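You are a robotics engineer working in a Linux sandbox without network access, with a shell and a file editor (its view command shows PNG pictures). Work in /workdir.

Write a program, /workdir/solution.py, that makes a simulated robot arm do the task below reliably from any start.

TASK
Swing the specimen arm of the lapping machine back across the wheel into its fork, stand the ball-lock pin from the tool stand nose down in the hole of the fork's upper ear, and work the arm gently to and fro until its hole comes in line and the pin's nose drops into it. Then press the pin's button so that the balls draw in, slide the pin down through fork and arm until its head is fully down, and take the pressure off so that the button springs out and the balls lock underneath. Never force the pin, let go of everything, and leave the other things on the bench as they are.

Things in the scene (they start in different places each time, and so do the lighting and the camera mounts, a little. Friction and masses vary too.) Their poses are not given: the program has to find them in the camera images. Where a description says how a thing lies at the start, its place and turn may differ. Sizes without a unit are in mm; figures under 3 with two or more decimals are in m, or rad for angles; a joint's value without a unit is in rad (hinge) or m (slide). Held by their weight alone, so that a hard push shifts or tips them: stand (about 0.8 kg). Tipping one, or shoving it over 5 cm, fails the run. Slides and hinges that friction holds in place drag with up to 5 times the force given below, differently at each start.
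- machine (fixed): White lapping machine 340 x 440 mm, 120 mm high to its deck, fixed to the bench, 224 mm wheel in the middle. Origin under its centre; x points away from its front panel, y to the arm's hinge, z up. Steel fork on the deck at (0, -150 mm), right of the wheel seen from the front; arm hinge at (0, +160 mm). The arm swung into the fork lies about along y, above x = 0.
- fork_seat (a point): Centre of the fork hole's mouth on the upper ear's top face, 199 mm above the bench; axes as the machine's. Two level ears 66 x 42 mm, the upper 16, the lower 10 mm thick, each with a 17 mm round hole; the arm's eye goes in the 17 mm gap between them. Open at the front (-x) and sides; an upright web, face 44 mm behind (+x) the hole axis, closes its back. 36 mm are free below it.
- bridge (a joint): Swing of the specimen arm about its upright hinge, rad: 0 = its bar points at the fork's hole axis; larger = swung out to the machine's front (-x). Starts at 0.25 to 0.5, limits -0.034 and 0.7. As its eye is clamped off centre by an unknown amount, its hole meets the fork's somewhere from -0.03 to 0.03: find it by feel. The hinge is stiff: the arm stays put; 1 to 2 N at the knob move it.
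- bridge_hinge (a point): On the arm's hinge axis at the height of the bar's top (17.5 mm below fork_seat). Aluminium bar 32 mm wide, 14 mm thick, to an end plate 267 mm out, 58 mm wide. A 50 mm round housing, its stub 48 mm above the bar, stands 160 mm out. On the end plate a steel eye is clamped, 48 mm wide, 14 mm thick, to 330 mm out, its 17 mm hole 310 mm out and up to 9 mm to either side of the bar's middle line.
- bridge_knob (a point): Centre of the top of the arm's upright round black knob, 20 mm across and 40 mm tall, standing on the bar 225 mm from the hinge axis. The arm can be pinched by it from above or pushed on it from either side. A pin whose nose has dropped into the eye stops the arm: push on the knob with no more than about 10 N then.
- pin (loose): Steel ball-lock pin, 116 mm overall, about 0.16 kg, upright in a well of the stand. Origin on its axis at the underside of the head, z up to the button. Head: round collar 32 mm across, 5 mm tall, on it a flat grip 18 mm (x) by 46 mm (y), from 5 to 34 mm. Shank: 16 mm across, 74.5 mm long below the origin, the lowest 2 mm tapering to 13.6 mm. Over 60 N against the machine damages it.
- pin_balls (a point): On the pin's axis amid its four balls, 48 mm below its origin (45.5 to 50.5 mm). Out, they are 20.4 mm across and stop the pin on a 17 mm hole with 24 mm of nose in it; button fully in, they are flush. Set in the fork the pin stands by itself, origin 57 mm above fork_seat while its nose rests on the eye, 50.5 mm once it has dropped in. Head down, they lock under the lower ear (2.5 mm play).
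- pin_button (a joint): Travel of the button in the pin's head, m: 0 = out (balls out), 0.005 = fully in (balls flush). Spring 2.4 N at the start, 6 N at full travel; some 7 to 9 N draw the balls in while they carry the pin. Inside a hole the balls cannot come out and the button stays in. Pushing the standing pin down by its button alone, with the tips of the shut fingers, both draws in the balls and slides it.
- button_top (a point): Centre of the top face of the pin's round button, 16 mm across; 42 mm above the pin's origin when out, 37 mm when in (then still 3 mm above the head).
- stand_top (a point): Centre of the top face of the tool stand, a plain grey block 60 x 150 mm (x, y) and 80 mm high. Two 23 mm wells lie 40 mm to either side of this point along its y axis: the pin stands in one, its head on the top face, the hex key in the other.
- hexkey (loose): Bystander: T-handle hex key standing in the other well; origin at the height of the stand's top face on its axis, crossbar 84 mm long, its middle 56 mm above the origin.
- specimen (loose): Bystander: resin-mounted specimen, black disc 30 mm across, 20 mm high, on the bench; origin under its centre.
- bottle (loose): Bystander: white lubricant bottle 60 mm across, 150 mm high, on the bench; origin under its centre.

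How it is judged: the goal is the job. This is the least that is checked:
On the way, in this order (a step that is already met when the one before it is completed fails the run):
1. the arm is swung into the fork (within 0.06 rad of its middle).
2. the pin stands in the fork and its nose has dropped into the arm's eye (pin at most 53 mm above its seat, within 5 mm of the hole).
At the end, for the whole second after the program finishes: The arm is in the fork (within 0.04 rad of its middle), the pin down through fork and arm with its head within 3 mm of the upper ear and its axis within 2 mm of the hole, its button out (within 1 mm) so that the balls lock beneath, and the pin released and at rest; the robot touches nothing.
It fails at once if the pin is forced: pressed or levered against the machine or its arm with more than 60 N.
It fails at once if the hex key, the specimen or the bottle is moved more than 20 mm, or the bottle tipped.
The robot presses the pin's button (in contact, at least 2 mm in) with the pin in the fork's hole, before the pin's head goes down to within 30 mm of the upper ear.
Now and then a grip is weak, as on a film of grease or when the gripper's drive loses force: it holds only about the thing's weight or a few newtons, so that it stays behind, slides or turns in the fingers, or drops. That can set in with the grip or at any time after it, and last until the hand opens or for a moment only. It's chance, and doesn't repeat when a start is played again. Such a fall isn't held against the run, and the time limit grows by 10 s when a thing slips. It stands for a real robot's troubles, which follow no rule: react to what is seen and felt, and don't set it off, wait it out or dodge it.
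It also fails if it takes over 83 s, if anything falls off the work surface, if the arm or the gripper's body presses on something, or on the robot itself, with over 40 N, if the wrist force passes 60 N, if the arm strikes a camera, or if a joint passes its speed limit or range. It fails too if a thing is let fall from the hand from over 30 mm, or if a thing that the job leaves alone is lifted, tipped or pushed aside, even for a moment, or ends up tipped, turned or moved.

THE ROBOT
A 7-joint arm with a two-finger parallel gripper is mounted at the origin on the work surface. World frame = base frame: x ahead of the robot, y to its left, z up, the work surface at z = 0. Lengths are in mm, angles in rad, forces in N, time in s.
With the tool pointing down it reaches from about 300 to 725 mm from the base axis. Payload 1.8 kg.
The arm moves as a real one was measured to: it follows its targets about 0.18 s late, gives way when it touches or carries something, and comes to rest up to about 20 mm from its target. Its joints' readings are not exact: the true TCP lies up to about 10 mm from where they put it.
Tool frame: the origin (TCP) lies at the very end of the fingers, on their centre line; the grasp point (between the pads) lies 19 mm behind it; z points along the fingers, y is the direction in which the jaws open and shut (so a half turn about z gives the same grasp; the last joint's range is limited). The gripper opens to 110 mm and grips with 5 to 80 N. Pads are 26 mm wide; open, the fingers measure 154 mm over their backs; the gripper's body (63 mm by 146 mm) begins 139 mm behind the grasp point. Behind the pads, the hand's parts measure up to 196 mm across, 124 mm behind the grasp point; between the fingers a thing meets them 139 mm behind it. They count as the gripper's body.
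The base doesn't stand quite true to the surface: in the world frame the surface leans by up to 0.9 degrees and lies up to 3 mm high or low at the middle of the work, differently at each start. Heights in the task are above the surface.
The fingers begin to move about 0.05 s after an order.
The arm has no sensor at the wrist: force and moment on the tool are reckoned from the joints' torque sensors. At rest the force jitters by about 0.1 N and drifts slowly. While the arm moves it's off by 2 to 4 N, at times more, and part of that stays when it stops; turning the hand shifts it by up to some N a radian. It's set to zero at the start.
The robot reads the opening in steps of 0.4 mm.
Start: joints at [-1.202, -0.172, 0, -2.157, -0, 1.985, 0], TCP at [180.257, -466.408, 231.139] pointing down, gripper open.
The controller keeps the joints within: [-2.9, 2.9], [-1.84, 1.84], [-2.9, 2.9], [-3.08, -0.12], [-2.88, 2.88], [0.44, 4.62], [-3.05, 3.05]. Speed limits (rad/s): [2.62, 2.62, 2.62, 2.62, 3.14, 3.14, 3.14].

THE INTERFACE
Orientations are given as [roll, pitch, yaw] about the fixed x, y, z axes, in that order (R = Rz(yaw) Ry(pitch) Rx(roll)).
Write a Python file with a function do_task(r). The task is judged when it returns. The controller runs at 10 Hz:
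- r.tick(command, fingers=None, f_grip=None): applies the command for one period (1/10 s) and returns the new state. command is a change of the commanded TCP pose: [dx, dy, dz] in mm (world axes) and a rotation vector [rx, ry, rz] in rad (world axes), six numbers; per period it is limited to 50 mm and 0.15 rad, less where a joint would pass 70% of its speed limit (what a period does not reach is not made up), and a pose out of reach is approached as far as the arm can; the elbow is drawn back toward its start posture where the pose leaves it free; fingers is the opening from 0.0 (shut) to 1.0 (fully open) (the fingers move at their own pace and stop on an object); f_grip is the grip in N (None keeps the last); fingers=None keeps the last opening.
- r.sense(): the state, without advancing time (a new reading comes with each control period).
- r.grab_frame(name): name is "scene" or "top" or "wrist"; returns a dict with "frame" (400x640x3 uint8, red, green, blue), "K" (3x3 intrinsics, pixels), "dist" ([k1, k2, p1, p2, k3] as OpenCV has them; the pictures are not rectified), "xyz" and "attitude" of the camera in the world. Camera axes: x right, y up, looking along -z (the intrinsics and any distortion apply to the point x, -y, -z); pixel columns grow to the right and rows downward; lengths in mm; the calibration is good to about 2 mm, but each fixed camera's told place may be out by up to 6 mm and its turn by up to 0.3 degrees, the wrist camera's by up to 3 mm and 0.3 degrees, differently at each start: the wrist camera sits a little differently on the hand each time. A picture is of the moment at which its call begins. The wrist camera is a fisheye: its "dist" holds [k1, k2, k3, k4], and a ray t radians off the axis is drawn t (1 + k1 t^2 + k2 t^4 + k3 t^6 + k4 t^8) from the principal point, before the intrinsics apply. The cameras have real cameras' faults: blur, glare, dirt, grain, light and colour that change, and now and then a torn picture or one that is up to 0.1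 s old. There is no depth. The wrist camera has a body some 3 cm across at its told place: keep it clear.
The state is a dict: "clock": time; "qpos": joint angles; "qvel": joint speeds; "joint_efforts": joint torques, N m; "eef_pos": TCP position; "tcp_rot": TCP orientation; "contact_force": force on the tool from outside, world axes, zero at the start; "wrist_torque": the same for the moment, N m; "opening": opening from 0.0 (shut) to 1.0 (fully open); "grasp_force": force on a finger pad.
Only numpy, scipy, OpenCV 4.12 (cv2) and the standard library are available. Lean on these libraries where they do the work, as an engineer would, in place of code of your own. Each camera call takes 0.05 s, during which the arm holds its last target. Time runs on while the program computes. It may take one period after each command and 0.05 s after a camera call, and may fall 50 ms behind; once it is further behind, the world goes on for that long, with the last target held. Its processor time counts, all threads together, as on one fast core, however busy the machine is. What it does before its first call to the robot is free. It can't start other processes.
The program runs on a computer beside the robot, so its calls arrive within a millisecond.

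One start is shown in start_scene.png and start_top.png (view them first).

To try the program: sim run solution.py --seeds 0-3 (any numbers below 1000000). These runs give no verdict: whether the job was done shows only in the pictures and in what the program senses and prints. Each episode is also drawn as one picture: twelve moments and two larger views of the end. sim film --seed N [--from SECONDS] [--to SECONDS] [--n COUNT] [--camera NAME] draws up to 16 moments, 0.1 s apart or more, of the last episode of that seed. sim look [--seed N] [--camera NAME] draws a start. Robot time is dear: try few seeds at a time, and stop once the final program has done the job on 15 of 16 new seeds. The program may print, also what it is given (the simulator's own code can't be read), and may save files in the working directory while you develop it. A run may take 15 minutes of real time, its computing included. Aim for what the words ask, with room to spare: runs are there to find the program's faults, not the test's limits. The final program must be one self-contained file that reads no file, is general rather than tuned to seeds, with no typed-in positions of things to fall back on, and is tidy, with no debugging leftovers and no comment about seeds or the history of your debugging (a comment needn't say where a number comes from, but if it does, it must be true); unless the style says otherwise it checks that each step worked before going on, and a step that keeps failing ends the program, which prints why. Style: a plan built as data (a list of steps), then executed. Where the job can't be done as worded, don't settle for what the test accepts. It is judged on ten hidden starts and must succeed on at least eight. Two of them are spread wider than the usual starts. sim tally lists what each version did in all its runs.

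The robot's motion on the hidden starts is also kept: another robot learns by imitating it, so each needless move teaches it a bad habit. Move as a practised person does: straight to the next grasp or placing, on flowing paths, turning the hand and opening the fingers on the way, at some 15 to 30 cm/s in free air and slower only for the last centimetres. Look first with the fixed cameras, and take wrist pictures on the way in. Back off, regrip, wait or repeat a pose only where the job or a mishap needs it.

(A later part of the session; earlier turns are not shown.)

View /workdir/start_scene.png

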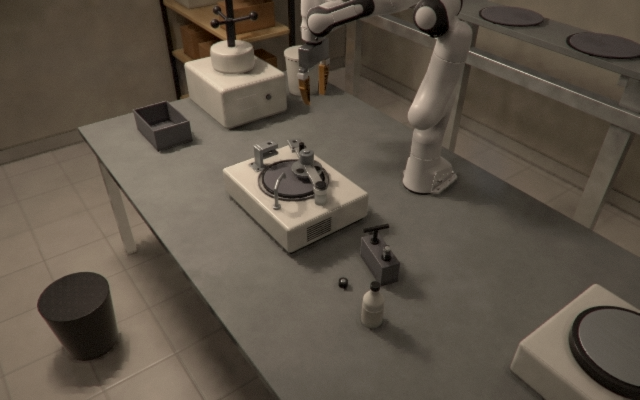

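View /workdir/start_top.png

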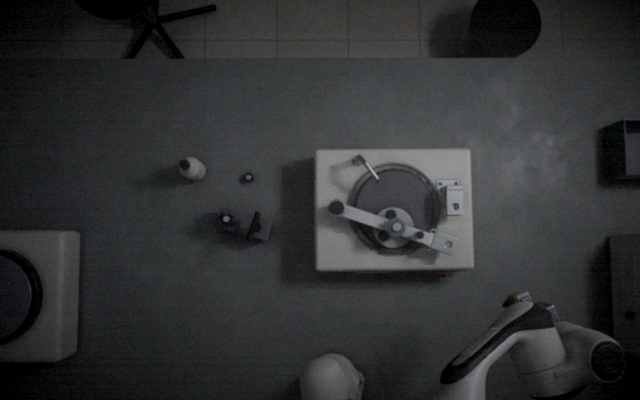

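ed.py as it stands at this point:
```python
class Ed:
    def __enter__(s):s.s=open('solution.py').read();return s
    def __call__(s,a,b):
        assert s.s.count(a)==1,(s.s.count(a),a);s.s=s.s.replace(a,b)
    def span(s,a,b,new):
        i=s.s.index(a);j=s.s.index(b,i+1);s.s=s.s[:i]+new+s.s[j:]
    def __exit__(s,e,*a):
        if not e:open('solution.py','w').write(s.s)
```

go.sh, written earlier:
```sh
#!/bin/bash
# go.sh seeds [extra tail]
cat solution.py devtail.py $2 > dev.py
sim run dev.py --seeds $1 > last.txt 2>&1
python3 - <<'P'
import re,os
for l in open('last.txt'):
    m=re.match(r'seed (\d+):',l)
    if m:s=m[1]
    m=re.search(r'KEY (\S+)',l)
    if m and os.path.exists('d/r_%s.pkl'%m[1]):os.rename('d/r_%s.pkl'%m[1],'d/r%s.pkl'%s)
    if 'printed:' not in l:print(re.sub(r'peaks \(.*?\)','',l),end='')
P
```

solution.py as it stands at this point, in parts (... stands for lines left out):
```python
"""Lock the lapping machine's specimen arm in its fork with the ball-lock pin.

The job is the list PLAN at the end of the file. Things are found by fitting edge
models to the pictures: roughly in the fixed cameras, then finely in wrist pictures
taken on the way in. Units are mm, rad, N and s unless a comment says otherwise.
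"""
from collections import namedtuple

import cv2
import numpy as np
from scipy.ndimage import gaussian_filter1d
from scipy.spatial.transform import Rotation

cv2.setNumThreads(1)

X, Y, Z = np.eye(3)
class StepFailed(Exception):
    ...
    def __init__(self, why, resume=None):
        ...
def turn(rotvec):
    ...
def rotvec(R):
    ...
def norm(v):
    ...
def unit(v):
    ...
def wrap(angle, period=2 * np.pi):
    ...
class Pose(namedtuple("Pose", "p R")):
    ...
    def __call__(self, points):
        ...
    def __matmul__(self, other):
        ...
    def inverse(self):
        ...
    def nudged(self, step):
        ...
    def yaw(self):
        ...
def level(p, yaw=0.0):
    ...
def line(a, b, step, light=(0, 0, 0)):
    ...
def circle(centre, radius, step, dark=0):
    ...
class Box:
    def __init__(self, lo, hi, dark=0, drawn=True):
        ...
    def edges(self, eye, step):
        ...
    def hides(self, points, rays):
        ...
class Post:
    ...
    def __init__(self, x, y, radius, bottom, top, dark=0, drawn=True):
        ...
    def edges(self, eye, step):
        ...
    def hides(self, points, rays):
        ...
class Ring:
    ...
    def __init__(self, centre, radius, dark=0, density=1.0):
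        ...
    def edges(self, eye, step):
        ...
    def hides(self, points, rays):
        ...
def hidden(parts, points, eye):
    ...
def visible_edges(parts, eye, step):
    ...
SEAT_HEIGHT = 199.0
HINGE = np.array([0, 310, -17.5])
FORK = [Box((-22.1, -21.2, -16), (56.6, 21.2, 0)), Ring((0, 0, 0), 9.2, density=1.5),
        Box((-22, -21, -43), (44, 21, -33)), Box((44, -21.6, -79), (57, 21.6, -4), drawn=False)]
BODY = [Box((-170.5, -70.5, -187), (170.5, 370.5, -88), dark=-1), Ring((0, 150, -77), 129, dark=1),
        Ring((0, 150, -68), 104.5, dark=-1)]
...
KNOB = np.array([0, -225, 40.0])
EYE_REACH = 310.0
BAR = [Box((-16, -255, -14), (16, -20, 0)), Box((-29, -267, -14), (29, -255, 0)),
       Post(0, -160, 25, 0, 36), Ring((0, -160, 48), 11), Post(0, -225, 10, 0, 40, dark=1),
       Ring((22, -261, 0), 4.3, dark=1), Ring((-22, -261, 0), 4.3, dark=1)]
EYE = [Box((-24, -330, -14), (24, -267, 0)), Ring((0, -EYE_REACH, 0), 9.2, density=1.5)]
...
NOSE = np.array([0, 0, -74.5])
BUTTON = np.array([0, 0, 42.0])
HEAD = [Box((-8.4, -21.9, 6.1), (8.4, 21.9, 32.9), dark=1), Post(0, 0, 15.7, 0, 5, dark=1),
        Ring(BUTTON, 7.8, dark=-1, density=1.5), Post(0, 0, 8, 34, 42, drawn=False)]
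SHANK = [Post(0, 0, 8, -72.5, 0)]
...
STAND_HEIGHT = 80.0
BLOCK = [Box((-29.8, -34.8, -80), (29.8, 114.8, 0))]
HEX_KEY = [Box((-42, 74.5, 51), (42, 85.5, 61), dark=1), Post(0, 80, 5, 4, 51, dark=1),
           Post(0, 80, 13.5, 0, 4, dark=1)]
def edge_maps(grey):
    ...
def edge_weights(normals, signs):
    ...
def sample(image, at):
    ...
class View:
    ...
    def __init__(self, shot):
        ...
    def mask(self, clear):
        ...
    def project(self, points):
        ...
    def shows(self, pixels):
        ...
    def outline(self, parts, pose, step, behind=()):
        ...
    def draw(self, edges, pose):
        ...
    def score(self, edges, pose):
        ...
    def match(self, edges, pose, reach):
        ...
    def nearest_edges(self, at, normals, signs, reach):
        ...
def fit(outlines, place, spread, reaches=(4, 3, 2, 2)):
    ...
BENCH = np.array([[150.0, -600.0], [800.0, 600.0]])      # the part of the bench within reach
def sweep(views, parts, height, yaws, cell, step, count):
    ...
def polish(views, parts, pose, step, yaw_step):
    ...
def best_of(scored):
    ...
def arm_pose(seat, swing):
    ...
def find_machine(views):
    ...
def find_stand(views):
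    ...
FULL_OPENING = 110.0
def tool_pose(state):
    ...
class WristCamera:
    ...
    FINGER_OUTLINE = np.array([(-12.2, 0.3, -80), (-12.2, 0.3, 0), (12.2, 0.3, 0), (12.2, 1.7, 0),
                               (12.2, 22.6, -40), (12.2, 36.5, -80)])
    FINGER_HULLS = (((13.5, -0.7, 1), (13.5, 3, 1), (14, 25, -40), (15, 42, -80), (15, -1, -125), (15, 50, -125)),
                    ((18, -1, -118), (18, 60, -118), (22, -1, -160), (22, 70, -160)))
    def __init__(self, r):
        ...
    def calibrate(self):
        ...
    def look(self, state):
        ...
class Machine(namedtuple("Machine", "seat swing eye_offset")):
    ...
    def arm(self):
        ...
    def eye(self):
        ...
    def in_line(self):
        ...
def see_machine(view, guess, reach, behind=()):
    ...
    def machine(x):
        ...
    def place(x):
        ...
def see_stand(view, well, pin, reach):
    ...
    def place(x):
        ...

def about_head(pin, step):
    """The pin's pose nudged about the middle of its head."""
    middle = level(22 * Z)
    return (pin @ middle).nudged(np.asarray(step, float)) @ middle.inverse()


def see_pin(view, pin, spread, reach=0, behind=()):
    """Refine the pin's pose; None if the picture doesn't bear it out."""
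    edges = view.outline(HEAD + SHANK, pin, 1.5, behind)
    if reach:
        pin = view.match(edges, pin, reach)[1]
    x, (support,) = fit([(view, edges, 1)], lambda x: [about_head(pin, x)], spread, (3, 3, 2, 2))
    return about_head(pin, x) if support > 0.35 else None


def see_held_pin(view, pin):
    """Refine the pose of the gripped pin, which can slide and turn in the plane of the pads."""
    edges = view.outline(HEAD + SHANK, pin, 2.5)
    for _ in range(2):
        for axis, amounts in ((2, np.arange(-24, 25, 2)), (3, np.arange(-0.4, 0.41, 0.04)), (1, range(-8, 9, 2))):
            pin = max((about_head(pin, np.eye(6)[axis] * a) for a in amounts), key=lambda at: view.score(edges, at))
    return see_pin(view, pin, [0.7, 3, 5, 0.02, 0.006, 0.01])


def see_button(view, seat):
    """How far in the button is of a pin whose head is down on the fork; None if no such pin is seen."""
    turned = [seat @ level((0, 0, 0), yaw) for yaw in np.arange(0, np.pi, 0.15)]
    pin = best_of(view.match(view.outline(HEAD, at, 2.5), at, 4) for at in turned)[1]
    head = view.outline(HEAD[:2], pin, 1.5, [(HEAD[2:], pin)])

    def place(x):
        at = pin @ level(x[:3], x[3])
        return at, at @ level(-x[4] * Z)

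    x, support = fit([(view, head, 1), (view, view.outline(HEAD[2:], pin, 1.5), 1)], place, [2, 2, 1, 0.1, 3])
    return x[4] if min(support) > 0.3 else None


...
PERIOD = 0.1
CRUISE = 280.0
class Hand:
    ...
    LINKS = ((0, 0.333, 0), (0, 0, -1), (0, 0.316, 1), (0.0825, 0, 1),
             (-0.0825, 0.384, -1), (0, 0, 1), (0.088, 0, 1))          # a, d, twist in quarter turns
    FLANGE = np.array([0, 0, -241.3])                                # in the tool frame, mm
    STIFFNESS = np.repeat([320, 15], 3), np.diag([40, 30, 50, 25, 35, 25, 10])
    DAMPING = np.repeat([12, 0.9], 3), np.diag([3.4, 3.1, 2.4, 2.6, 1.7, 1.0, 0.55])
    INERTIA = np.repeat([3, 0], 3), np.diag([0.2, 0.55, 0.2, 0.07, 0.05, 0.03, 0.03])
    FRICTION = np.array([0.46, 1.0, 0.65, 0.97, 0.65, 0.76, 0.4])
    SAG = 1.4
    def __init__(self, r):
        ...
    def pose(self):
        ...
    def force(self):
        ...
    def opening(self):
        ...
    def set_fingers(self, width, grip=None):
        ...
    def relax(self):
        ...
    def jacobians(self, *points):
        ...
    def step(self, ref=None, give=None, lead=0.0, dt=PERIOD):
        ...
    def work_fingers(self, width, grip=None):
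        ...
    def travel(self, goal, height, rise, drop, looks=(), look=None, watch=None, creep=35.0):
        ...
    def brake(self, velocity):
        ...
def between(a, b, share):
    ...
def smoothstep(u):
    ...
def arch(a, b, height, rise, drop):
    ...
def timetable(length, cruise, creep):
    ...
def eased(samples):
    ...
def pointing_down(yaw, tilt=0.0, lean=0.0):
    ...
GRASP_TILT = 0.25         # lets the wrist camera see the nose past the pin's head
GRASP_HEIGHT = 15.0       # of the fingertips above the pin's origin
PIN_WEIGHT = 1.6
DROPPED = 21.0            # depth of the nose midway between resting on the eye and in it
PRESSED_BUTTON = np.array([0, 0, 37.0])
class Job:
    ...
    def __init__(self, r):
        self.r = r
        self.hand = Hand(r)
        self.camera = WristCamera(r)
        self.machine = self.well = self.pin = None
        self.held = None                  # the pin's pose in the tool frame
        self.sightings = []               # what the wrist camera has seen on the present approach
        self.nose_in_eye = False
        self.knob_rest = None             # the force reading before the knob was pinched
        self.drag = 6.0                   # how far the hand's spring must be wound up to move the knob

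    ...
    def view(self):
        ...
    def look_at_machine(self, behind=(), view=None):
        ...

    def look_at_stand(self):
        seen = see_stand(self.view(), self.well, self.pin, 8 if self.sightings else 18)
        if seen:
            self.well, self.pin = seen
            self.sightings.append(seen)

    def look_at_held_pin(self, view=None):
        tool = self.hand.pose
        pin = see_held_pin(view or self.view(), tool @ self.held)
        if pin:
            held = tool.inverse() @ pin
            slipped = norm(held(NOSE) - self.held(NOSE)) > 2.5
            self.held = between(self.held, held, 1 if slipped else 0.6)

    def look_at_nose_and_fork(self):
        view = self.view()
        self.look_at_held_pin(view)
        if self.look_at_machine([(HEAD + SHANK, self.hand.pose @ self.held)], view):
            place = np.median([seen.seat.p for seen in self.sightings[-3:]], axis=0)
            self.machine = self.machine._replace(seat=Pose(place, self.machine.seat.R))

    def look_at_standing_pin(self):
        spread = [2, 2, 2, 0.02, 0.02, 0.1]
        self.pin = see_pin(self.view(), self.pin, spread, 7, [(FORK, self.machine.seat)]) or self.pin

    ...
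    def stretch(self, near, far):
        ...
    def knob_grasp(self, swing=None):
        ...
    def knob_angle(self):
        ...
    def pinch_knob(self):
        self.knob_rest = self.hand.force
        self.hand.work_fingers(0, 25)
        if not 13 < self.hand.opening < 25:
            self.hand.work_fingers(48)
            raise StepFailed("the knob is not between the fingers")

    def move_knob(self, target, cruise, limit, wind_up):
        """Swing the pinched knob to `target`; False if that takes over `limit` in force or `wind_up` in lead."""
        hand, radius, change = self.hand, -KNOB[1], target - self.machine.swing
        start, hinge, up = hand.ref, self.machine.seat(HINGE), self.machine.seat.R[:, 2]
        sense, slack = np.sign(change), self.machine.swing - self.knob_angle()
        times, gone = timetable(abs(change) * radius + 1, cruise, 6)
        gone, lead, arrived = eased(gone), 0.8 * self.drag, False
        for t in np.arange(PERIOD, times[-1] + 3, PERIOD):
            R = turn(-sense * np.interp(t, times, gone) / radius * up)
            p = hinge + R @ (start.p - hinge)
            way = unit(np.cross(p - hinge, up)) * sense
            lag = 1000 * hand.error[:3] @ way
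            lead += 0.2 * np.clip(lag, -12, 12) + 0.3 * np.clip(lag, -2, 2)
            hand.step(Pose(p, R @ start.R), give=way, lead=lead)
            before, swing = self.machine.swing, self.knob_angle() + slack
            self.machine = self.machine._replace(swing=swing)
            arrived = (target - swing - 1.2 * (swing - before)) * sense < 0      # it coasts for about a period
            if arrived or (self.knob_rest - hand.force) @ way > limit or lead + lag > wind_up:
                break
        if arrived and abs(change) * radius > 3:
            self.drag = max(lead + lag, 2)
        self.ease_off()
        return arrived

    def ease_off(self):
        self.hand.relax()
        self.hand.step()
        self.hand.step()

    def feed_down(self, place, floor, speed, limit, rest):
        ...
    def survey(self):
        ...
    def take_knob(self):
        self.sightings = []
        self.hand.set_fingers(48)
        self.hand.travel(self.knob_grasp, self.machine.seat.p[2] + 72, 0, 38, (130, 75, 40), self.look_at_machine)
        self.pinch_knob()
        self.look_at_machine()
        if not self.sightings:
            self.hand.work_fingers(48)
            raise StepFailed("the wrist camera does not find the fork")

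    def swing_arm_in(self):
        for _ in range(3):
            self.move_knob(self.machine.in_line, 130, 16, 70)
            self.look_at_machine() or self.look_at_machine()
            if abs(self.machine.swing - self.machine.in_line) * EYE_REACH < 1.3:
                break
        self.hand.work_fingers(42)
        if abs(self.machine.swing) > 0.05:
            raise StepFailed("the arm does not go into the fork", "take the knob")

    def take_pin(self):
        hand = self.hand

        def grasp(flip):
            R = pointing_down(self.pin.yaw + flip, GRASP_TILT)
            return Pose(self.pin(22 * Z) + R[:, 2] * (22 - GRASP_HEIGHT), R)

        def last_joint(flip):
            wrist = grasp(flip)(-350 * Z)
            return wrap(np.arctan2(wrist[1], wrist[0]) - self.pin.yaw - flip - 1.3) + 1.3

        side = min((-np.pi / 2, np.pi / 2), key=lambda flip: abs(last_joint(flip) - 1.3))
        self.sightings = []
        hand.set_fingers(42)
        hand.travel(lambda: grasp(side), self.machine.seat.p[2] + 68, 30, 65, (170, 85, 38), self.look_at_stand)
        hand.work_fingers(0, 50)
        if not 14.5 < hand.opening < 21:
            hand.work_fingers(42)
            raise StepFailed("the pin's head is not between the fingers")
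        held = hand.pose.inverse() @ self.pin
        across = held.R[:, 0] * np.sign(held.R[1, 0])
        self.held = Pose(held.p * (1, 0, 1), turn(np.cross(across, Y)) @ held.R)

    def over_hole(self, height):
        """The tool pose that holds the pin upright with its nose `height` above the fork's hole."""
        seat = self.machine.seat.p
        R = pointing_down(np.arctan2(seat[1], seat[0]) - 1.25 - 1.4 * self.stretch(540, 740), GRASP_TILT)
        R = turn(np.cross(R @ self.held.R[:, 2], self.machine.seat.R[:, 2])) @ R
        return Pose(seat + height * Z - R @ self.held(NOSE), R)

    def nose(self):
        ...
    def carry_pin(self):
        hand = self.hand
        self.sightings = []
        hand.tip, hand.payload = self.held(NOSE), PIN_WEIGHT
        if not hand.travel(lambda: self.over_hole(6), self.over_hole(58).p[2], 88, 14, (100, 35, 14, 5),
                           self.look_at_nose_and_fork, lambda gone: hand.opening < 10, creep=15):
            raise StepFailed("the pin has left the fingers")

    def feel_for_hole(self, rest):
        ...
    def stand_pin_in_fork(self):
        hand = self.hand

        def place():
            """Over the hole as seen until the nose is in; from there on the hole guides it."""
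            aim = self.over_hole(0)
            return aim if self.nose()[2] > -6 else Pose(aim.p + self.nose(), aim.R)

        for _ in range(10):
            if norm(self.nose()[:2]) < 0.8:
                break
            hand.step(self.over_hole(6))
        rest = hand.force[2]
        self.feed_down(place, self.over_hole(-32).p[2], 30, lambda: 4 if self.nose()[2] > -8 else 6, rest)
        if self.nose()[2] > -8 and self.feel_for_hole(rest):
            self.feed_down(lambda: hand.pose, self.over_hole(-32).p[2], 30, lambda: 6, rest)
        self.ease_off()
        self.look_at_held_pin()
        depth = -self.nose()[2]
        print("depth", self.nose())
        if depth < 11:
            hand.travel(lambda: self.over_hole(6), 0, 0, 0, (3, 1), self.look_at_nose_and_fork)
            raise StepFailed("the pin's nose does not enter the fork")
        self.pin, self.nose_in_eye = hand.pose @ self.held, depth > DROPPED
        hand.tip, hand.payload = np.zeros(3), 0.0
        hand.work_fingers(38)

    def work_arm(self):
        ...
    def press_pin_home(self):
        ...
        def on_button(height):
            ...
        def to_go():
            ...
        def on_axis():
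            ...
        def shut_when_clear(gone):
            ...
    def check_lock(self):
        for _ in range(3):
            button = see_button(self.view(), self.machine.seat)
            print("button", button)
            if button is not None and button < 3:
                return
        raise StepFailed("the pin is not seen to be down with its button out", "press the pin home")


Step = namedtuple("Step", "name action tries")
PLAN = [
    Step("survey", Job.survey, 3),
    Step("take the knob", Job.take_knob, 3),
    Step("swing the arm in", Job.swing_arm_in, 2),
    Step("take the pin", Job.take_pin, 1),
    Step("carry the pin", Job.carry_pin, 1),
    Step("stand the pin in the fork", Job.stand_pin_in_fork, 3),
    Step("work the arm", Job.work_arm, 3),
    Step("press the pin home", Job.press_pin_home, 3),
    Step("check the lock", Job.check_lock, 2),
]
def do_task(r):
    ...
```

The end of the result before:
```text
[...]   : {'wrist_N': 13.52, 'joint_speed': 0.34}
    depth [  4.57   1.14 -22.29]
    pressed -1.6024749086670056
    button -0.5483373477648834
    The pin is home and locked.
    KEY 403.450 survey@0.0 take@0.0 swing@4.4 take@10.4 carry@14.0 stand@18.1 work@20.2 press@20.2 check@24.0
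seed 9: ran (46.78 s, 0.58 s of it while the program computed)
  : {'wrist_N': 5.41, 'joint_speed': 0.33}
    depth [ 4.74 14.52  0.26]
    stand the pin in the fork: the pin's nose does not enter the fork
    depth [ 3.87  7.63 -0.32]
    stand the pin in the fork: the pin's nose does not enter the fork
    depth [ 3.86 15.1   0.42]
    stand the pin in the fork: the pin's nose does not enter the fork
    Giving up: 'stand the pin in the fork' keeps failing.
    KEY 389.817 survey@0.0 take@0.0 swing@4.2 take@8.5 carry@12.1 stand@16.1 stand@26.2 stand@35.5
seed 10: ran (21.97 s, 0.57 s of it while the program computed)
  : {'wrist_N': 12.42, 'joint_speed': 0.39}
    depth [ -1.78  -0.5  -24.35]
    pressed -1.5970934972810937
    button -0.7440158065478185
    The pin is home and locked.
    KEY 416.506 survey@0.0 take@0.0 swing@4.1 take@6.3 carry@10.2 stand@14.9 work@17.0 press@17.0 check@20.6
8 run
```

```bash
cd /workdir; python3 show.py t 5 9.2 11;python3 show.py t 8 4.4 10 2; python3 show.py f 8 4 10.5; python3 show.py t 3 17 24 3; python3 show.py f 9 13 19 | grep pin;python3 show.py f 3 13 27|cut -c1-110
```

View /workdir/o.png

```text
9.23 take  [516.2 231.3  96.4] c [11.   9.1  2.5] e [ 0.5  1.7 -0.4] F [ 1.7 -1.3  1.3] 42.0 0
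9.33 take  [516.4 231.8  95.2] c [-6.7  1.5  8.5] e [0.4 1.9 0.8] F [ 1.9 -1.4  2.1] 32.9 0
9.43 take  [516.1 232.2  95.3] c [-8.9  0.6  9. ] e [0.3 1.4 1.2] F [ 1.6 -1.5  0.3] 15.8 50
9.53 take  [515.9 232.2  95.3] c [-8.7  0.5  8.9] e [0.5 0.9 0.8] F [ 1.4 -1.9  1.3] 15.8 50
9.63 carry [516.  232.2  95.4] c [-0.6  3.8 15.9] e [0. 0. 0.] F [ 1.5 -1.5  0.8] 16.8 16
9.73 carry [516.3 232.3  95.9] c [-0.9  3.9 20.7] e [-0.1  0.1 -0. ] F [ 1.3 -1.6  0.1] 16.8 13
9.83 carry [517.2 232.8  98.5] c [-1.9  3.8 30. ] e [-0.6  0.1  0.1] F [ 1.  -1.1 -0.9] 16.8 13
9.93 carry [517.8 233.3 104.3] c [-2.9  3.1 41.1] e [-1.7 -0.4  0.3] F [ 1.5 -1.9 -2.8] 16.5 13
10.03 carry [518.  233.6 115.2] c [-3.2  2.7 52.3] e [-2.4 -0.9  1. ] F [ 1.  -1.6 -3. ] 15.1 13
10.13 carry [518.5 233.8 132.3] c [-2.6 -3.2 59.5] e [-2.5 -1.1  1.9] F [ 1.7 -1.  -2.1] 3.9 0
10.23 carry [519.1 234.  156.2] c [-4.8 -3.1 34.2] e [-2.9 -1.4  2.1] F [ 2.2 -1.1 -0.5] 0.4 0
10.33 carry [519.1 233.6 178.9] c [-5.3 -3.1 16.3] e [-3.6 -1.8 -1. ] F [ 1.4 -1.3  2.4] 0.4 0
10.43 carry [518.2 233.2 191.4] c [-1.5  3.8 -3.1] e [-4.  -1.5 -7.5] F [-0.  -0.2  1.1] 0.4 0
10.53 carry [517.6 233.1 193.8] c [-0.9  4.9 -4.5] e [ -3.1  -1.1 -10.1] F [1.4 0.4 0.5] 0.4 0
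10.63 carry [516.9 232.7 190.4] c [-0.   4.8  1.2] e [-2.4 -0.9 -8.1] F [ 1.2 -1.1  0.5] 0.4 0
4.58 swing [599.6 -62.9 203.8] c [8.8 2.  6.1] e [0. 0. 0.] F [-0.   3.3  0.9] 17.9 25
4.78 swing [599.9 -63.1 203.9] c [25.4 -8.7  5.1] e [ 0.5 -0.2 -0.1] F [-4.7  5.4  0.3] 17.9 25
4.97 swing [608.2 -66.2 203.9] c [ 45.4 -12.1   9.6] e [ 7.1 -2.7  0.1] F [-7.3  4.5 -1.8] 17.5 25
5.17 swing [631.9 -73.2 204. ] c [49.  -8.8 13.4] e [ 9.5 -3.1  0.4] F [-5.7  3.9 -3.1] 17.9 25
5.38 swing [658.  -77.8 204.1] c [42.5 -5.2 14.7] e [ 7.2 -2.1  0.7] F [-6.4  3.1 -3.8] 17.9 25
5.58 swing [677.3 -79.2 204.1] c [36.5  2.  14.7] e [ 3.3 -1.7  1. ] F [-5.1  2.7 -4.1] 17.9 25
5.78 swing [690.7 -79.3 204.1] c [30.9  2.2 14.2] e [ 0.4 -1.8  1.3] F [-5.5  1.8 -2.7] 17.9 25
5.97 swing [699.1 -79.  204. ] c [25.1  1.7 13.3] e [-2.1 -2.1  1.5] F [-5.5  1.6 -1.6] 17.9 25
6.17 swing [703.2 -78.8 204. ] c [21.5  1.1 12.8] e [-2.7 -2.2  1.6] F [-5.3  1.4 -2.3] 17.9 25
6.38 swing [704.2 -78.7 203.8] c [-2.4  0.9  6.7] e [-1.1 -0.1  0.1] F [-2.9  2.1 -0.2] 17.9 25
6.62 swing [704.3 -78.6 203.9] c [14.2  2.6  9.1] e [-0.9 -0.1  0.2] F [-4.   1.3 -1.5] 17.9 25
6.83 swing [704.3 -78.6 203.9] c [14.1  2.7  9.2] e [-0.6 -0.1  0.1] F [-3.8  1.3 -1.5] 17.9 25
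7.03 swing [704.3 -78.6 203.9] c [11.9  2.4 14.1] e [ 0.5 -0.   0.1] F [-4.4  1.4 -1.2] 17.9 25
7.22 swing [704.4 -78.6 203.9] c [17.   2.2 13.4] e [ 0.7 -0.   0.1] F [-4.2  1.3 -1.6] 17.9 25
7.42 swing [704.4 -78.6 203.9] c [17.3  2.3 13.1] e [ 0.8 -0.   0.1] F [-4.2  1.1 -1.2] 17.9 25
7.62 swing [704.4 -78.6 203.9] c [17.1  2.5 12.8] e [ 0.8 -0.   0.1] F [-4.5  1.1 -1.2] 17.9 25
7.83 swing [704.4 -78.6 203.9] c [17.   2.6 12.5] e [ 0.8 -0.   0.1] F [-4.6  1.3 -1.1] 17.9 25
8.03 swing [704.4 -78.6 203.9] c [17.   2.7 12.4] e [ 0.8 -0.   0.1] F [-4.8  1.  -1.2] 17.9 25
8.22 swing [704.7 -78.6 203.9] c [16.7  2.8 12.2] e [ 0.6 -0.   0.1] F [-4.9  0.7 -1.2] 17.9 25
8.43 swing [705.  -78.5 203.9] c [16.2  2.9 11.9] e [ 0.2 -0.1  0.1] F [-4.9  1.  -1.2] 17.9 25
8.62 swing [705.  -78.5 203.9] c [15.9  2.9 11.7] e [ 0.2 -0.1  0.1] F [-5.  1. -1.] 17.9 25
8.82 swing [705.  -78.5 203.9] c [15.6  3.  11.6] e [ 0.1 -0.1  0.1] F [-5.1  0.9 -0.8] 17.9 25
9.03 swing [705.1 -78.5 203.9] c [15.4  3.  11.4] e [ 0.1 -0.1  0.1] F [-4.8  1.  -1.2] 17.9 25
9.22 swing [705.1 -78.5 203.9] c [15.3  3.  11.4] e [ 0.1 -0.1  0.1] F [-4.8  0.9 -0.9] 17.9 25
9.43 swing [705.1 -78.5 203.9] c [15.3  3.  11.4] e [ 0.  -0.1  0.1] F [-4.9  1.1 -1.1] 17.9 25
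9.62 swing [705.1 -78.5 203.9] c [15.4  3.  11.4] e [ 0.  -0.1  0.1] F [-5.   1.2 -1.3] 17.9 25
9.82 swing [705.2 -78.5 203.9] c [15.4  3.  11.4] e [ 0.  -0.1  0.1] F [-4.8  1.  -1. ] 17.9 25
4.42 see_machine [ 706.5 -164.3  206.3] [-18.5  -0.5] [80 79 55 77] miss -141.88 off -2.02
6.38 see_machine [ 706.7 -162.2  204.2] [-15.7  -2.7] [71 68 46 69] miss -1.36 off -2.03
10.12 see_machine [ 706.9 -162.2  204.2] [-13.4  -3.8] [65 67 47 83] miss -0.41 off -2.03
17.12 stand [ 497.7 -233.8  292.4] c [ 4.2  6.7 10. ] e [0.3 3.9 0.1] F [ 0.7 -1.  -2. ] 15.8 50
17.42 stand [ 498.8 -231.6  292.5] c [-2.6  2.6  6.2] e [-1.2  0.4  0.2] F [ 0.3 -0.  -1.9] 15.8 50
17.72 stand [ 498.4 -232.2  292.7] c [-2.5  3.8  5.8] e [-0.9  1.3 -0.2] F [ 0.5 -0.1 -2.4] 15.8 50
18.02 stand [ 498.4 -231.2  292.6] c [-2.9  2.4  5.8] e [-1.  -0.1 -0.2] F [ 0.7 -0.2 -2.5] 15.8 50
18.32 stand [ 496.6 -231.   289.8] c [ 0.4 -1.2 -3.9] e [ 0.1 -0.3 -1. ] F [ 1.7 -1.4 -1.7] 15.8 50
18.62 stand [ 496.8 -231.4  285.8] c [  1.5  -2.3 -10.6] e [ 1.  -0.3 -3.2] F [ 0.1 -2.1  2.9] 15.8 50
18.97 stand [ 497.1 -231.8  286. ] c [3.6 5.3 5. ] e [ 0.5  0.5 -3.3] F [ 0.5 -1.6 -1.5] 15.8 50
19.27 stand [ 498.6 -231.4  286. ] c [-4.4  3.1 -0.1] e [-0.4  0.6 -5.9] F [-0.5 -1.9  1.3] 15.8 50
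19.57 stand [ 498.2 -231.6  286. ] c [-2.2 -0.   2.6] e [-1.2  0.8 -6.1] F [ 0.1 -1.8 -0.4] 15.8 50
19.87 stand [ 498.5 -231.8  286. ] c [ 3.3 -1.6 -0.5] e [ 0.1 -0.1 -6.1] F [ 0.  -1.5  1. ] 15.8 50
20.17 stand [ 498.5 -231.4  286. ] c [-3.4  4.4 -0.4] e [ 0.8  1.  -6.1] F [ 0.1 -1.7  1. ] 15.8 50
20.47 stand [ 498.  -229.9  286.1] c [-5.4  1.5 -1.2] e [-0.1  0.9 -6.1] F [-0.2 -1.3 -0.3] 15.8 50
20.77 stand [ 496.9 -230.1  286.1] c [-3.6 -1.6  2. ] e [-0.4 -0.2 -6.1] F [-0.2 -0.9 -0.9] 15.8 50
21.07 stand [ 496.6 -231.   285.9] c [-2.4 -2.7  2.3] e [-0.5 -1.1 -6.1] F [ 0.3 -0.7 -0.6] 15.8 50
21.37 stand [ 496.8 -232.3  285.8] c [ 0.3 -1.1  2.9] e [ 0.6 -1.2 -6. ] F [-0.2 -0.8  0.1] 15.8 50
21.67 stand [ 498.2 -232.9  285.9] c [ 9.2 -5.4 -0.1] e [ 1.5 -0.7 -5.9] F [-0.7 -1.1  0.3] 15.8 50
21.97 stand [ 499.5 -232.1  286. ] c [-0.9  2.9 -0.6] e [ 1.3  0.3 -6.1] F [-0.5 -1.4  1.7] 15.8 50
22.27 stand [ 500.1 -230.7  286.2] c [-2.   3.5 -0.8] e [ 1.1  0.7 -6.2] F [-0.1 -1.6  0.8] 15.8 50
22.57 stand [ 500.1 -229.2  286.2] c [-4.3  2.5 -1.2] e [-0.1  0.5 -6.3] F [-0.1 -1.4  0.9] 15.8 50
22.87 stand [ 498.8 -228.6  286.2] c [-5.7  1.4 -1.5] e [-1.   0.8 -6.3] F [ 0.8 -1.   0.3] 15.8 50
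23.17 stand [ 496.7 -228.5  286.2] c [-13.2   5.5   1.5] e [-0.6 -0.1 -6.3] F [ 1.5 -0.6  0. ] 15.8 50
23.47 stand [ 495.7 -229.6  286.1] c [-3.2 -2.4  2. ] e [-0.6 -0.7 -6.2] F [ 1.6 -0.3 -0.7] 15.8 50
23.77 stand [ 495.1 -231.2  285.9] c [-2.2 -3.   2.2] e [-0.4 -1.  -6. ] F [ 0.6  0.  -0.3] 15.8 50
14.68 see_pin [525.6 -53.7 340.8] [-13.3  87.1] [58] nose in tool [29.5 -0.  82.1]
15.13 see_pin [ 538.4 -132.7  324.8] [ -4.8 -15.3] [63] nose in tool [24.7 -0.1 82. ]
15.48 see_pin [ 540.1 -151.1  297.3] [ 2.7 99.4] [53] nose in tool [34.4  0.4 81.8]
15.73 see_pin [ 541.6 -146.4  288.8] [  6.3 112.5] [56] nose in tool [34.7  0.8 82.8]
17.78 see_pin [ 539.3 -146.1  269.9] [ 6.1 23.3] [54] nose in tool [34.8  0.6 82.7]
15.72 see_pin [ 480.3 -151.7  334.7] [-35.6   9. ] [63] nose in tool [22.6 -0.8 86.4]
15.72 see_machine [ 497.8 -235.7  200.4] [-29.8  -5.8] [81 44 61 52] miss 2.51 off 1.56
16.07 see_pin [ 493.3 -212.4  322.2] [-35.2   8.7] [78] nose in tool [22.4 -1.1 87.4]
16.07 see_machine [ 498.8 -233.8  195.6] [-26.7  -4.4] [67 31 35 66] miss 0.27 off 1.47
16.42 see_pin [ 495.1 -237.8  297.2] [-9.4 97.7] [53] nose in tool [32.1  0.  85.4]
16.42 see_machine [ 499.1 -232.9  194.8] [-20.6  -0.7] [62 63 46 59] miss 2.46 off 1.49
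16.67 see_pin [ 497.  -235.1  286.1] [-6.8 81.2] [49] nose in tool [31.5  0.5 86.1]
16.67 see_machine [ 499.  -232.7  194.9] [-17.5   1.6] [67 60 47 73] miss 0.66 off 1.45
18.62 see_pin [ 497.  -232.2  268.3] [-14.4  26.8] [48] nose in tool [33.4  0.2 85.8]
18.62 see_machine [ 498.3 -232.   194.1] [-13.    1.1] [62 69 57 57] miss 2.61 off 1.49
26.27 see_pin [ 502.5 -226.3  270.3] [-26.1 -76.5] [64] nose in tool [24.5 -0.5 87.5]
26.72 see_pin [ 501.4 -229.5  272.2] [-11.3 -16.1] [61] nose in tool [27.  -0.4 87.3]
26.72 see_machine [ 498.5 -232.   194.3] [-13.1   3. ] [69 72 52 64] miss 0.57 off 1.45
26.87 see_pin [ 499.4 -231.8  273.7] [-0.7 56.1] [53] nose in tool [30.  -0.2 88.1]
26.87 see_machine [ 498.7 -232.1  194.1] [-13.9   4. ] [65 63 61 72] miss 2.05 off 1.44
```

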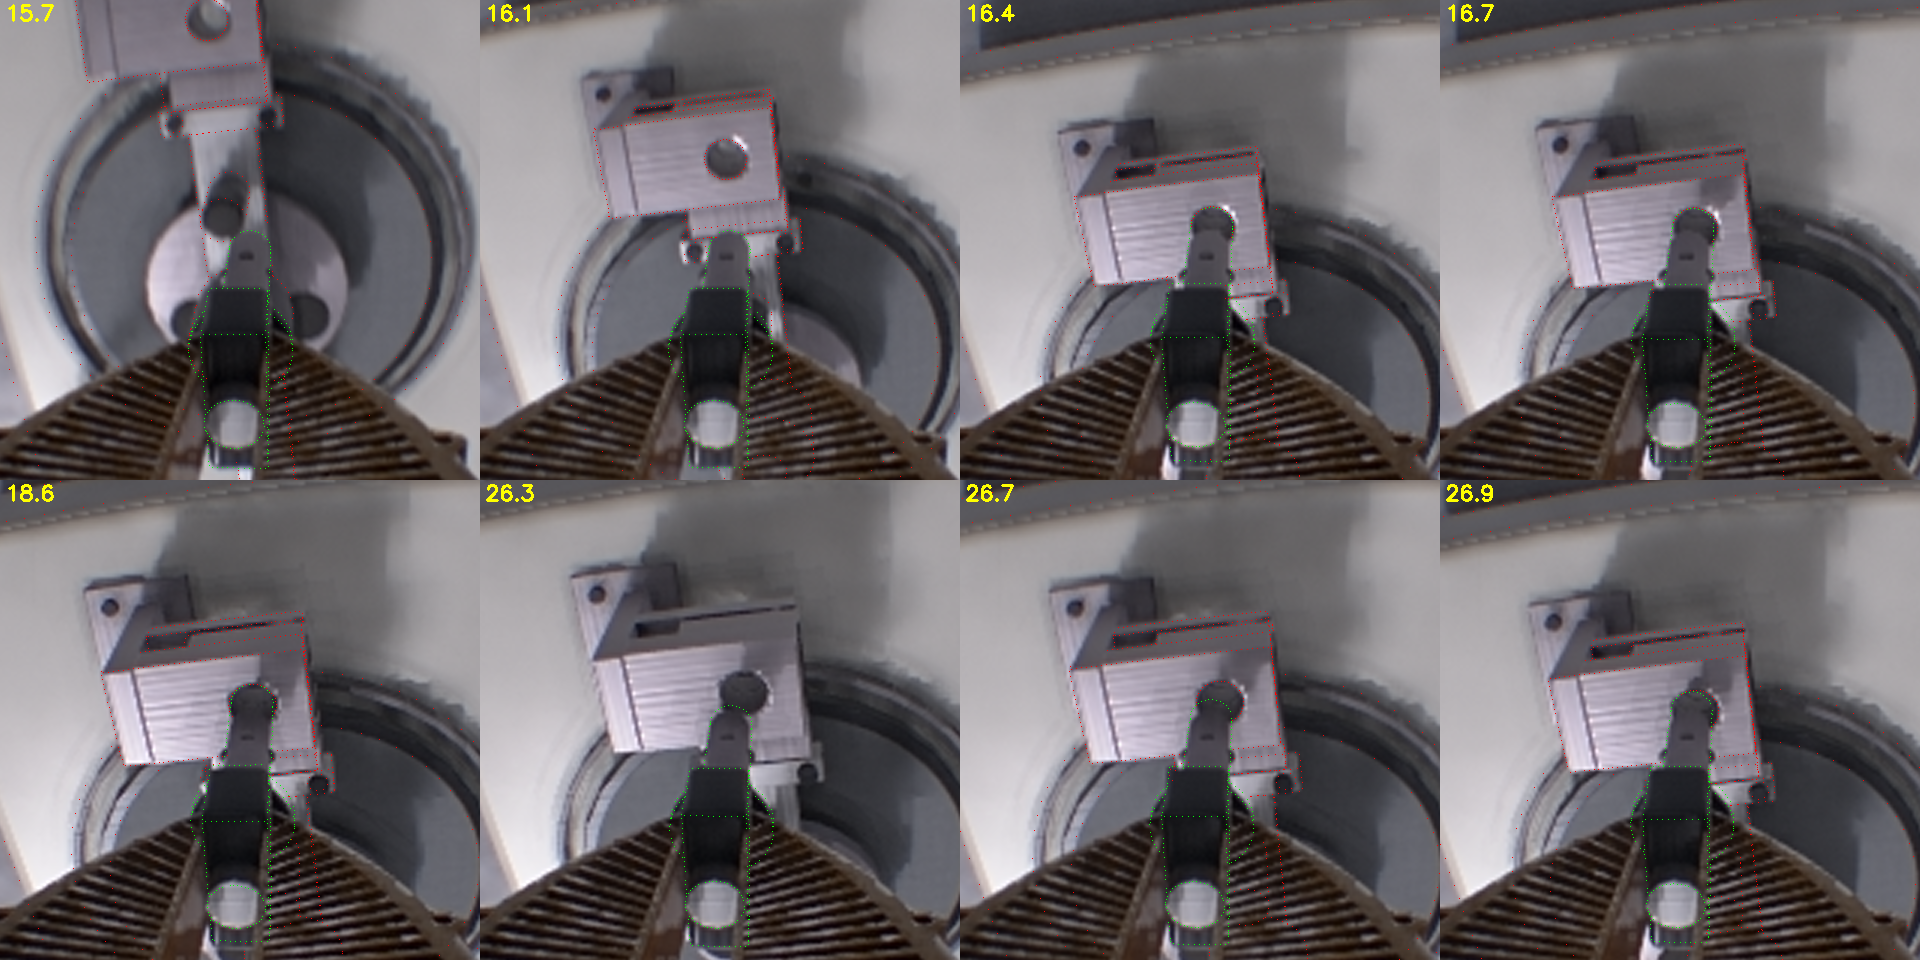

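```bash
cd /workdir; python3 - <<'E'
from ed import Ed
with Ed() as e:
    e.span("def see_held_pin","def see_button",'''class HeldPin:
    """The gripped pin's pose in the tool frame. It can slide and turn in the plane of the pads.

    The nose shows poorly against steel and is easily taken for a hole's rim, so the pose is
    fitted to all pictures taken well away from holes since the head was last seen to move.
    """

    def __init__(self, pose, mount):
        across = pose.R[:, 0] * np.sign(pose.R[1, 0])
        self.pose = self.guess = Pose(pose.p * (1, 0, 1), turn(np.cross(across, Y)) @ pose.R)
        self.mount, self.views = mount, []

    @property
    def nose(self):
        return self.pose(NOSE)

    def search(self, view, parts, turns):
        edges, pin = view.outline(parts, self.pose, 2.5), self.pose
        for axis, amounts in 2 * [(2, range(-24, 25, 2)), (3, turns), (1, range(-8, 9, 2))]:
            pin = max((about_head(pin, np.eye(6)[axis] * a) for a in amounts), key=lambda at: view.score(edges, at))
        return pin

    def update(self, view, nose_clear):
        view = copy(view)
        view.pose = self.mount
        head = see_pin(view, HEAD, self.pose, [0.3, 3, 5, 0.001, 0.001, 0.001])
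        moved = head is None or norm(head.p - self.pose.p) > (2.5 if self.views else 7)
        if moved:
            parts, turns = (HEAD + SHANK, np.arange(-0.4, 0.41, 0.04)) if nose_clear else (HEAD, [0])
            found = see_pin(view, parts, self.search(view, parts, turns), [0.3, 3, 5, 0.01, 0.001, 0.001])
            if found is None:
                return
            self.pose, self.guess, self.views = found, found, []
        if nose_clear:
            self.views.append(view)
            edges = view.outline(HEAD + SHANK, self.pose, 1.5)
            x, _ = fit([(v, edges, 1 / len(self.views)) for v in self.views],
                       lambda x: [about_head(self.guess, x)] * len(self.views), [0.7, 3, 5, 0.015, 0.006, 0.01])
            self.pose = about_head(self.guess, x)


''')
    e("from collections import namedtuple\n","from collections import namedtuple\nfrom copy import copy\n")
    e("def see_pin(view, pin, spread","def see_pin(view, parts, pin, spread");e("view.outline(HEAD + SHANK, pin, 1.5, behind)","view.outline(parts, pin, 1.5, behind)")
    e.span("    def look_at_held_pin","            place = np.median",'''    def look_at_nose_and_fork(self):
        view, distance = self.view(), norm(self.nose())
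        self.held.update(view, nose_clear=distance > 28)
        if distance < 180 and self.look_at_machine([(HEAD + SHANK, self.hand.pose @ self.held.pose)], view):
''')
    e("see_pin(self.view(), self.pin, spread, 7, [(FORK, self.machine.seat)]) or self.pin","see_pin(self.view(), HEAD, self.pin, spread, 7) or self.pin")
    e("spread = [2, 2, 2, 0.02, 0.02, 0.1]","spread = [2, 2, 0.7, 0.01, 0.01, 0.1]")
    e.span("        held = hand.pose.inverse() @ self.pin","    def over_hole","        self.held = HeldPin(hand.pose.inverse() @ self.pin, self.camera.mount)\n\n")
    e("self.held = None                  # the pin's pose in the tool frame","self.held = None")
    e("self.held.R[:, 2]","self.held.pose.R[:, 2]");e("hand.pose @ self.held, depth","hand.pose @ self.held.pose, depth")
    e.s=e.s.replace("self.held(NOSE)","self.held.nose")
    e("        self.look_at_held_pin()\n","        self.held.update(self.view(), nose_clear=False)\n")
    e("(100, 35, 14, 5)","(330, 100, 35, 14, 5)")
    e("        self.sightings = []\n        hand.set_fingers(42)\n","        upright = turn(np.cross(self.well.R[:, 2], self.machine.seat.R[:, 2] + Z) / 2)\n        self.well, self.sightings = Pose(self.well.p, upright @ self.well.R), []\n        hand.set_fingers(42)\n")
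    e.span("    def move_knob","    def ease_off",'''    def move_knob(self, target, cruise, limit, wind_up, look=False):
        """Swing the pinched knob to `target`; False if that takes over `limit` in force or `wind_up` in lead."""
        hand, radius, first = self.hand, -KNOB[1], self.knob_angle()
        hand.relax()
        start, hinge, up = hand.ref, self.machine.seat(HINGE), self.machine.seat.R[:, 2]
        sense, slack = np.sign(target - self.machine.swing), self.machine.swing - first
        gone, speed, lead = 0.0, 0.0, 0.8 * self.drag
        while True:
            left = (target - slack - first) * sense * radius - gone
            speed = min(cruise, speed + 35, 4 + 2.4 * max(left, 0))
            gone += speed * PERIOD
            R = turn(-sense * gone / radius * up)
            p = hinge + R @ (start.p - hinge)
            way = unit(np.cross(p - hinge, up)) * sense
            lag = 1000 * hand.error[:3] @ way
            lead += 0.15 * np.clip(lag, -12, 12) + 0.3 * np.clip(lag, -2, 2)
            before = self.knob_angle()
            hand.step(Pose(p, R @ start.R), give=way, lead=lead + 0.04 * speed)
            self.machine = self.machine._replace(swing=self.knob_angle() + slack)
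            if look and left < 5:
                self.look_at_machine()
                look, slack = False, self.machine.swing - self.knob_angle()
            coast = 1.2 * (self.knob_angle() - before)
            arrived = (target - self.machine.swing - coast) * sense <= 0
            if arrived or (self.knob_rest - hand.force) @ way > limit or lead + lag > wind_up:
                break
        if arrived and gone > 20:
            self.drag = max(lead + lag, 2)
        self.ease_off()
        return arrived

''')
    e('''        for _ in range(3):
            self.move_knob(self.machine.in_line, 130, 16, 70)''','''        for attempt in range(3):
            self.move_knob(self.machine.in_line, 150, 16, 70, look=attempt == 0)''')
E
./go.sh 3-10; for s in 3 4 5 6 7 8 9 10; do echo $s;python3 - $s <<'E'
import sys,pickle,numpy as np
L=pickle.load(open('d/r%s.pkl'%sys.argv[1],'rb'));np.set_printoptions(precision=1,suppress=True,linewidth=200)
print(np.array([((F['P'][3][0]+F['P'][3][1]@[0,-310,0]-F['P'][0][0])@F['P'][0][1])[0] for F in L['fits'] if F['who']=='see_machine'][4:]))
print(*[F['P'][0][0]-74.5*F['P'][0][1][:,2] for F in L['fits'] if F['who']=='update'],np.array([np.linalg.norm(F['x'][:3]) for F in L['fits'] if F['who']=='see_pin']))
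E
done
```

```text
seed 3: ran (22.99 s, 0.54 s of it while the program computed)
  : {'wrist_N': 17.65, 'joint_speed': 0.34}
    depth [  0.14   0.82 -23.25]
    pressed 3.8355580089908585
    button -0.35905306945901927
    The pin is home and locked.
    KEY 363.333 survey@0.0 take@0.0 swing@3.8 take@6.4 carry@10.1 stand@14.5 work@17.8 press@17.8 check@21.6
seed 4: ran (22.68 s, 0.58 s of it while the program computed)
  : {'wrist_N': 14.25, 'joint_speed': 0.37}
    depth [  1.21   0.23 -23.05]
    pressed 2.4968275729426352
    button -1.4982973393958996
    The pin is home and locked.
    KEY 378.445 survey@0.0 take@0.0 swing@4.3 take@7.1 carry@11.1 stand@15.5 work@17.6 press@17.6 check@21.3
seed 5: ran (21.52 s, 0.57 s of it while the program computed)
  : {'wrist_N': 12.9, 'joint_speed': 0.36}
    depth [  2.34   0.36 -24.54]
    pressed -1.415131783926455
    button -1.0219504363765313
    The pin is home and locked.
    KEY 373.460 survey@0.0 take@0.0 swing@4.0 take@6.6 carry@10.2 stand@14.4 work@16.4 press@16.4 check@20.2
seed 6: ran (23.32 s, 0.57 s of it while the program computed)
  : {'wrist_N': 13.54, 'joint_speed': 0.4}
    depth [  3.66   1.18 -27.38]
    pressed -3.07166989604724
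    button -0.894515423154797
    The pin is home and locked.
    KEY 417.448 survey@0.0 take@0.0 swing@4.0 take@6.1 carry@10.1 stand@14.5 work@18.2 press@18.2 check@22.0
seed 7: ran (31.82 s, 0.57 s of it while the program computed)
  : {'wrist_N': 13.06, 'joint_speed': 0.4}
    depth [ -0.6   -1.11 -20.68]
    pressed 3.2492563649882698
    button -3.3431360847639855
    The pin is home and locked.
    KEY 348.585 survey@0.0 take@0.0 swing@3.8 take@7.4 carry@11.3 stand@15.7 work@17.6 press@25.3 check@30.5
seed 8: ran (22.47 s, 0.57 s of it while the program computed)
  : {'wrist_N': 13.94, 'joint_speed': 0.35}
    depth [  1.18   0.47 -21.06]
    pressed 0.3428623586703452
    button -1.20354319640237
    The pin is home and locked.
    KEY 403.450 survey@0.0 take@0.0 swing@4.5 take@7.4 carry@11.1 stand@15.2 work@17.3 press@17.3 check@21.1
seed 9: ran (28.55 s, 0.65 s of it while the program computed)
  : {'wrist_N': 13.74, 'joint_speed': 0.33}
    depth [  0.52  -0.73 -20.79]
    pressed 3.54558898833659
    button -3.140183940323442
    The pin is home and locked.
    KEY 389.817 survey@0.0 take@0.0 swing@4.2 take@7.2 carry@10.8 stand@14.7 work@16.8 press@22.9 check@27.2
seed 10: ran (23.99 s, 0.59 s of it while the program computed)
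  : {'wrist_N': 12.23, 'joint_speed': 0.39}
    depth [  1.68   0.33 -23.47]
    pressed 0.6221862329775831
    button -1.0154571209215537
    The pin is home and locked.
    KEY 416.506 survey@0.0 take@0.0 swing@4.1 take@8.2 carry@12.2 stand@16.8 work@18.9 press@18.9 check@22.6
8 run
3
[-7.8  0.4  2.7  0.3  2.6  2.1  2.1]
[23.  -0.3 80.5] [23.1 -0.3 80.5] [23.1 -0.3 80.6] [7.6 4.4 1.3 0.9 1.  1.2 1.5 1.5 1.1]
4
[-6.7  0.5  0.3  0.3  0.2  0.4]
[22.   0.4 86.4] [22.1  0.6 86.3] [22.1  0.8 86.1] [1.  0.5 0.7 0.5 0.3 0.4 0.7]
5
[-6.8 -2.7  0.6 -0.6 -0.9 -0.4 -0.3]
[22.1 -0.2 85.4] [21.9 -0.2 85.3] [21.9 -0.3 85.2] [1.1 0.1 0.2 0.1 0.1 0.8 0.6]
6
[-4.3 -1.3  0.9  0.6  0.6  1.   0.7]
[22.6  0.2 81.2] [22.5  0.3 81.4] [22.5  0.2 81.6] [5.8 0.8 1.6 1.2 0.8 0.5 0.4 0.6]
7
[-6.5  1.6 -0.7  2.5  1.8  1.6  1.7]
[18.3 -0.1 85.2] [18.4 -0.1 85.3] [18.4 -0.2 85.4] [2.2 0.5 0.5 0.5 0.4 0.4 1.1]
8
[-7.7  0.1 -0.5 -0.8 -0.9 -1. ]
[19.8  0.5 87.4] [20.   0.5 87.3] [20.   0.4 87.5] [1.2 0.2 0.1 0.1 0.1 0.2 0.8]
9
[-8.6  1.1  1.8  1.2  1.6  1.5]
[22.1  0.1 85. ] [22.1  0.1 85.6] [22.2 -0.  85.8] [1.9 0.9 0.5 0.4 0.  0.3 0.7]
10
[-7.8  1.9 -2.   1.  -0.3 -0.3 -0.  -0.1]
[21.3 -0.4 84.4] [21.5 -0.3 84.5] [21.6 -0.3 84.4] [2.4 0.5 0.5 0.2 0.2 0.3 1.2]
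```

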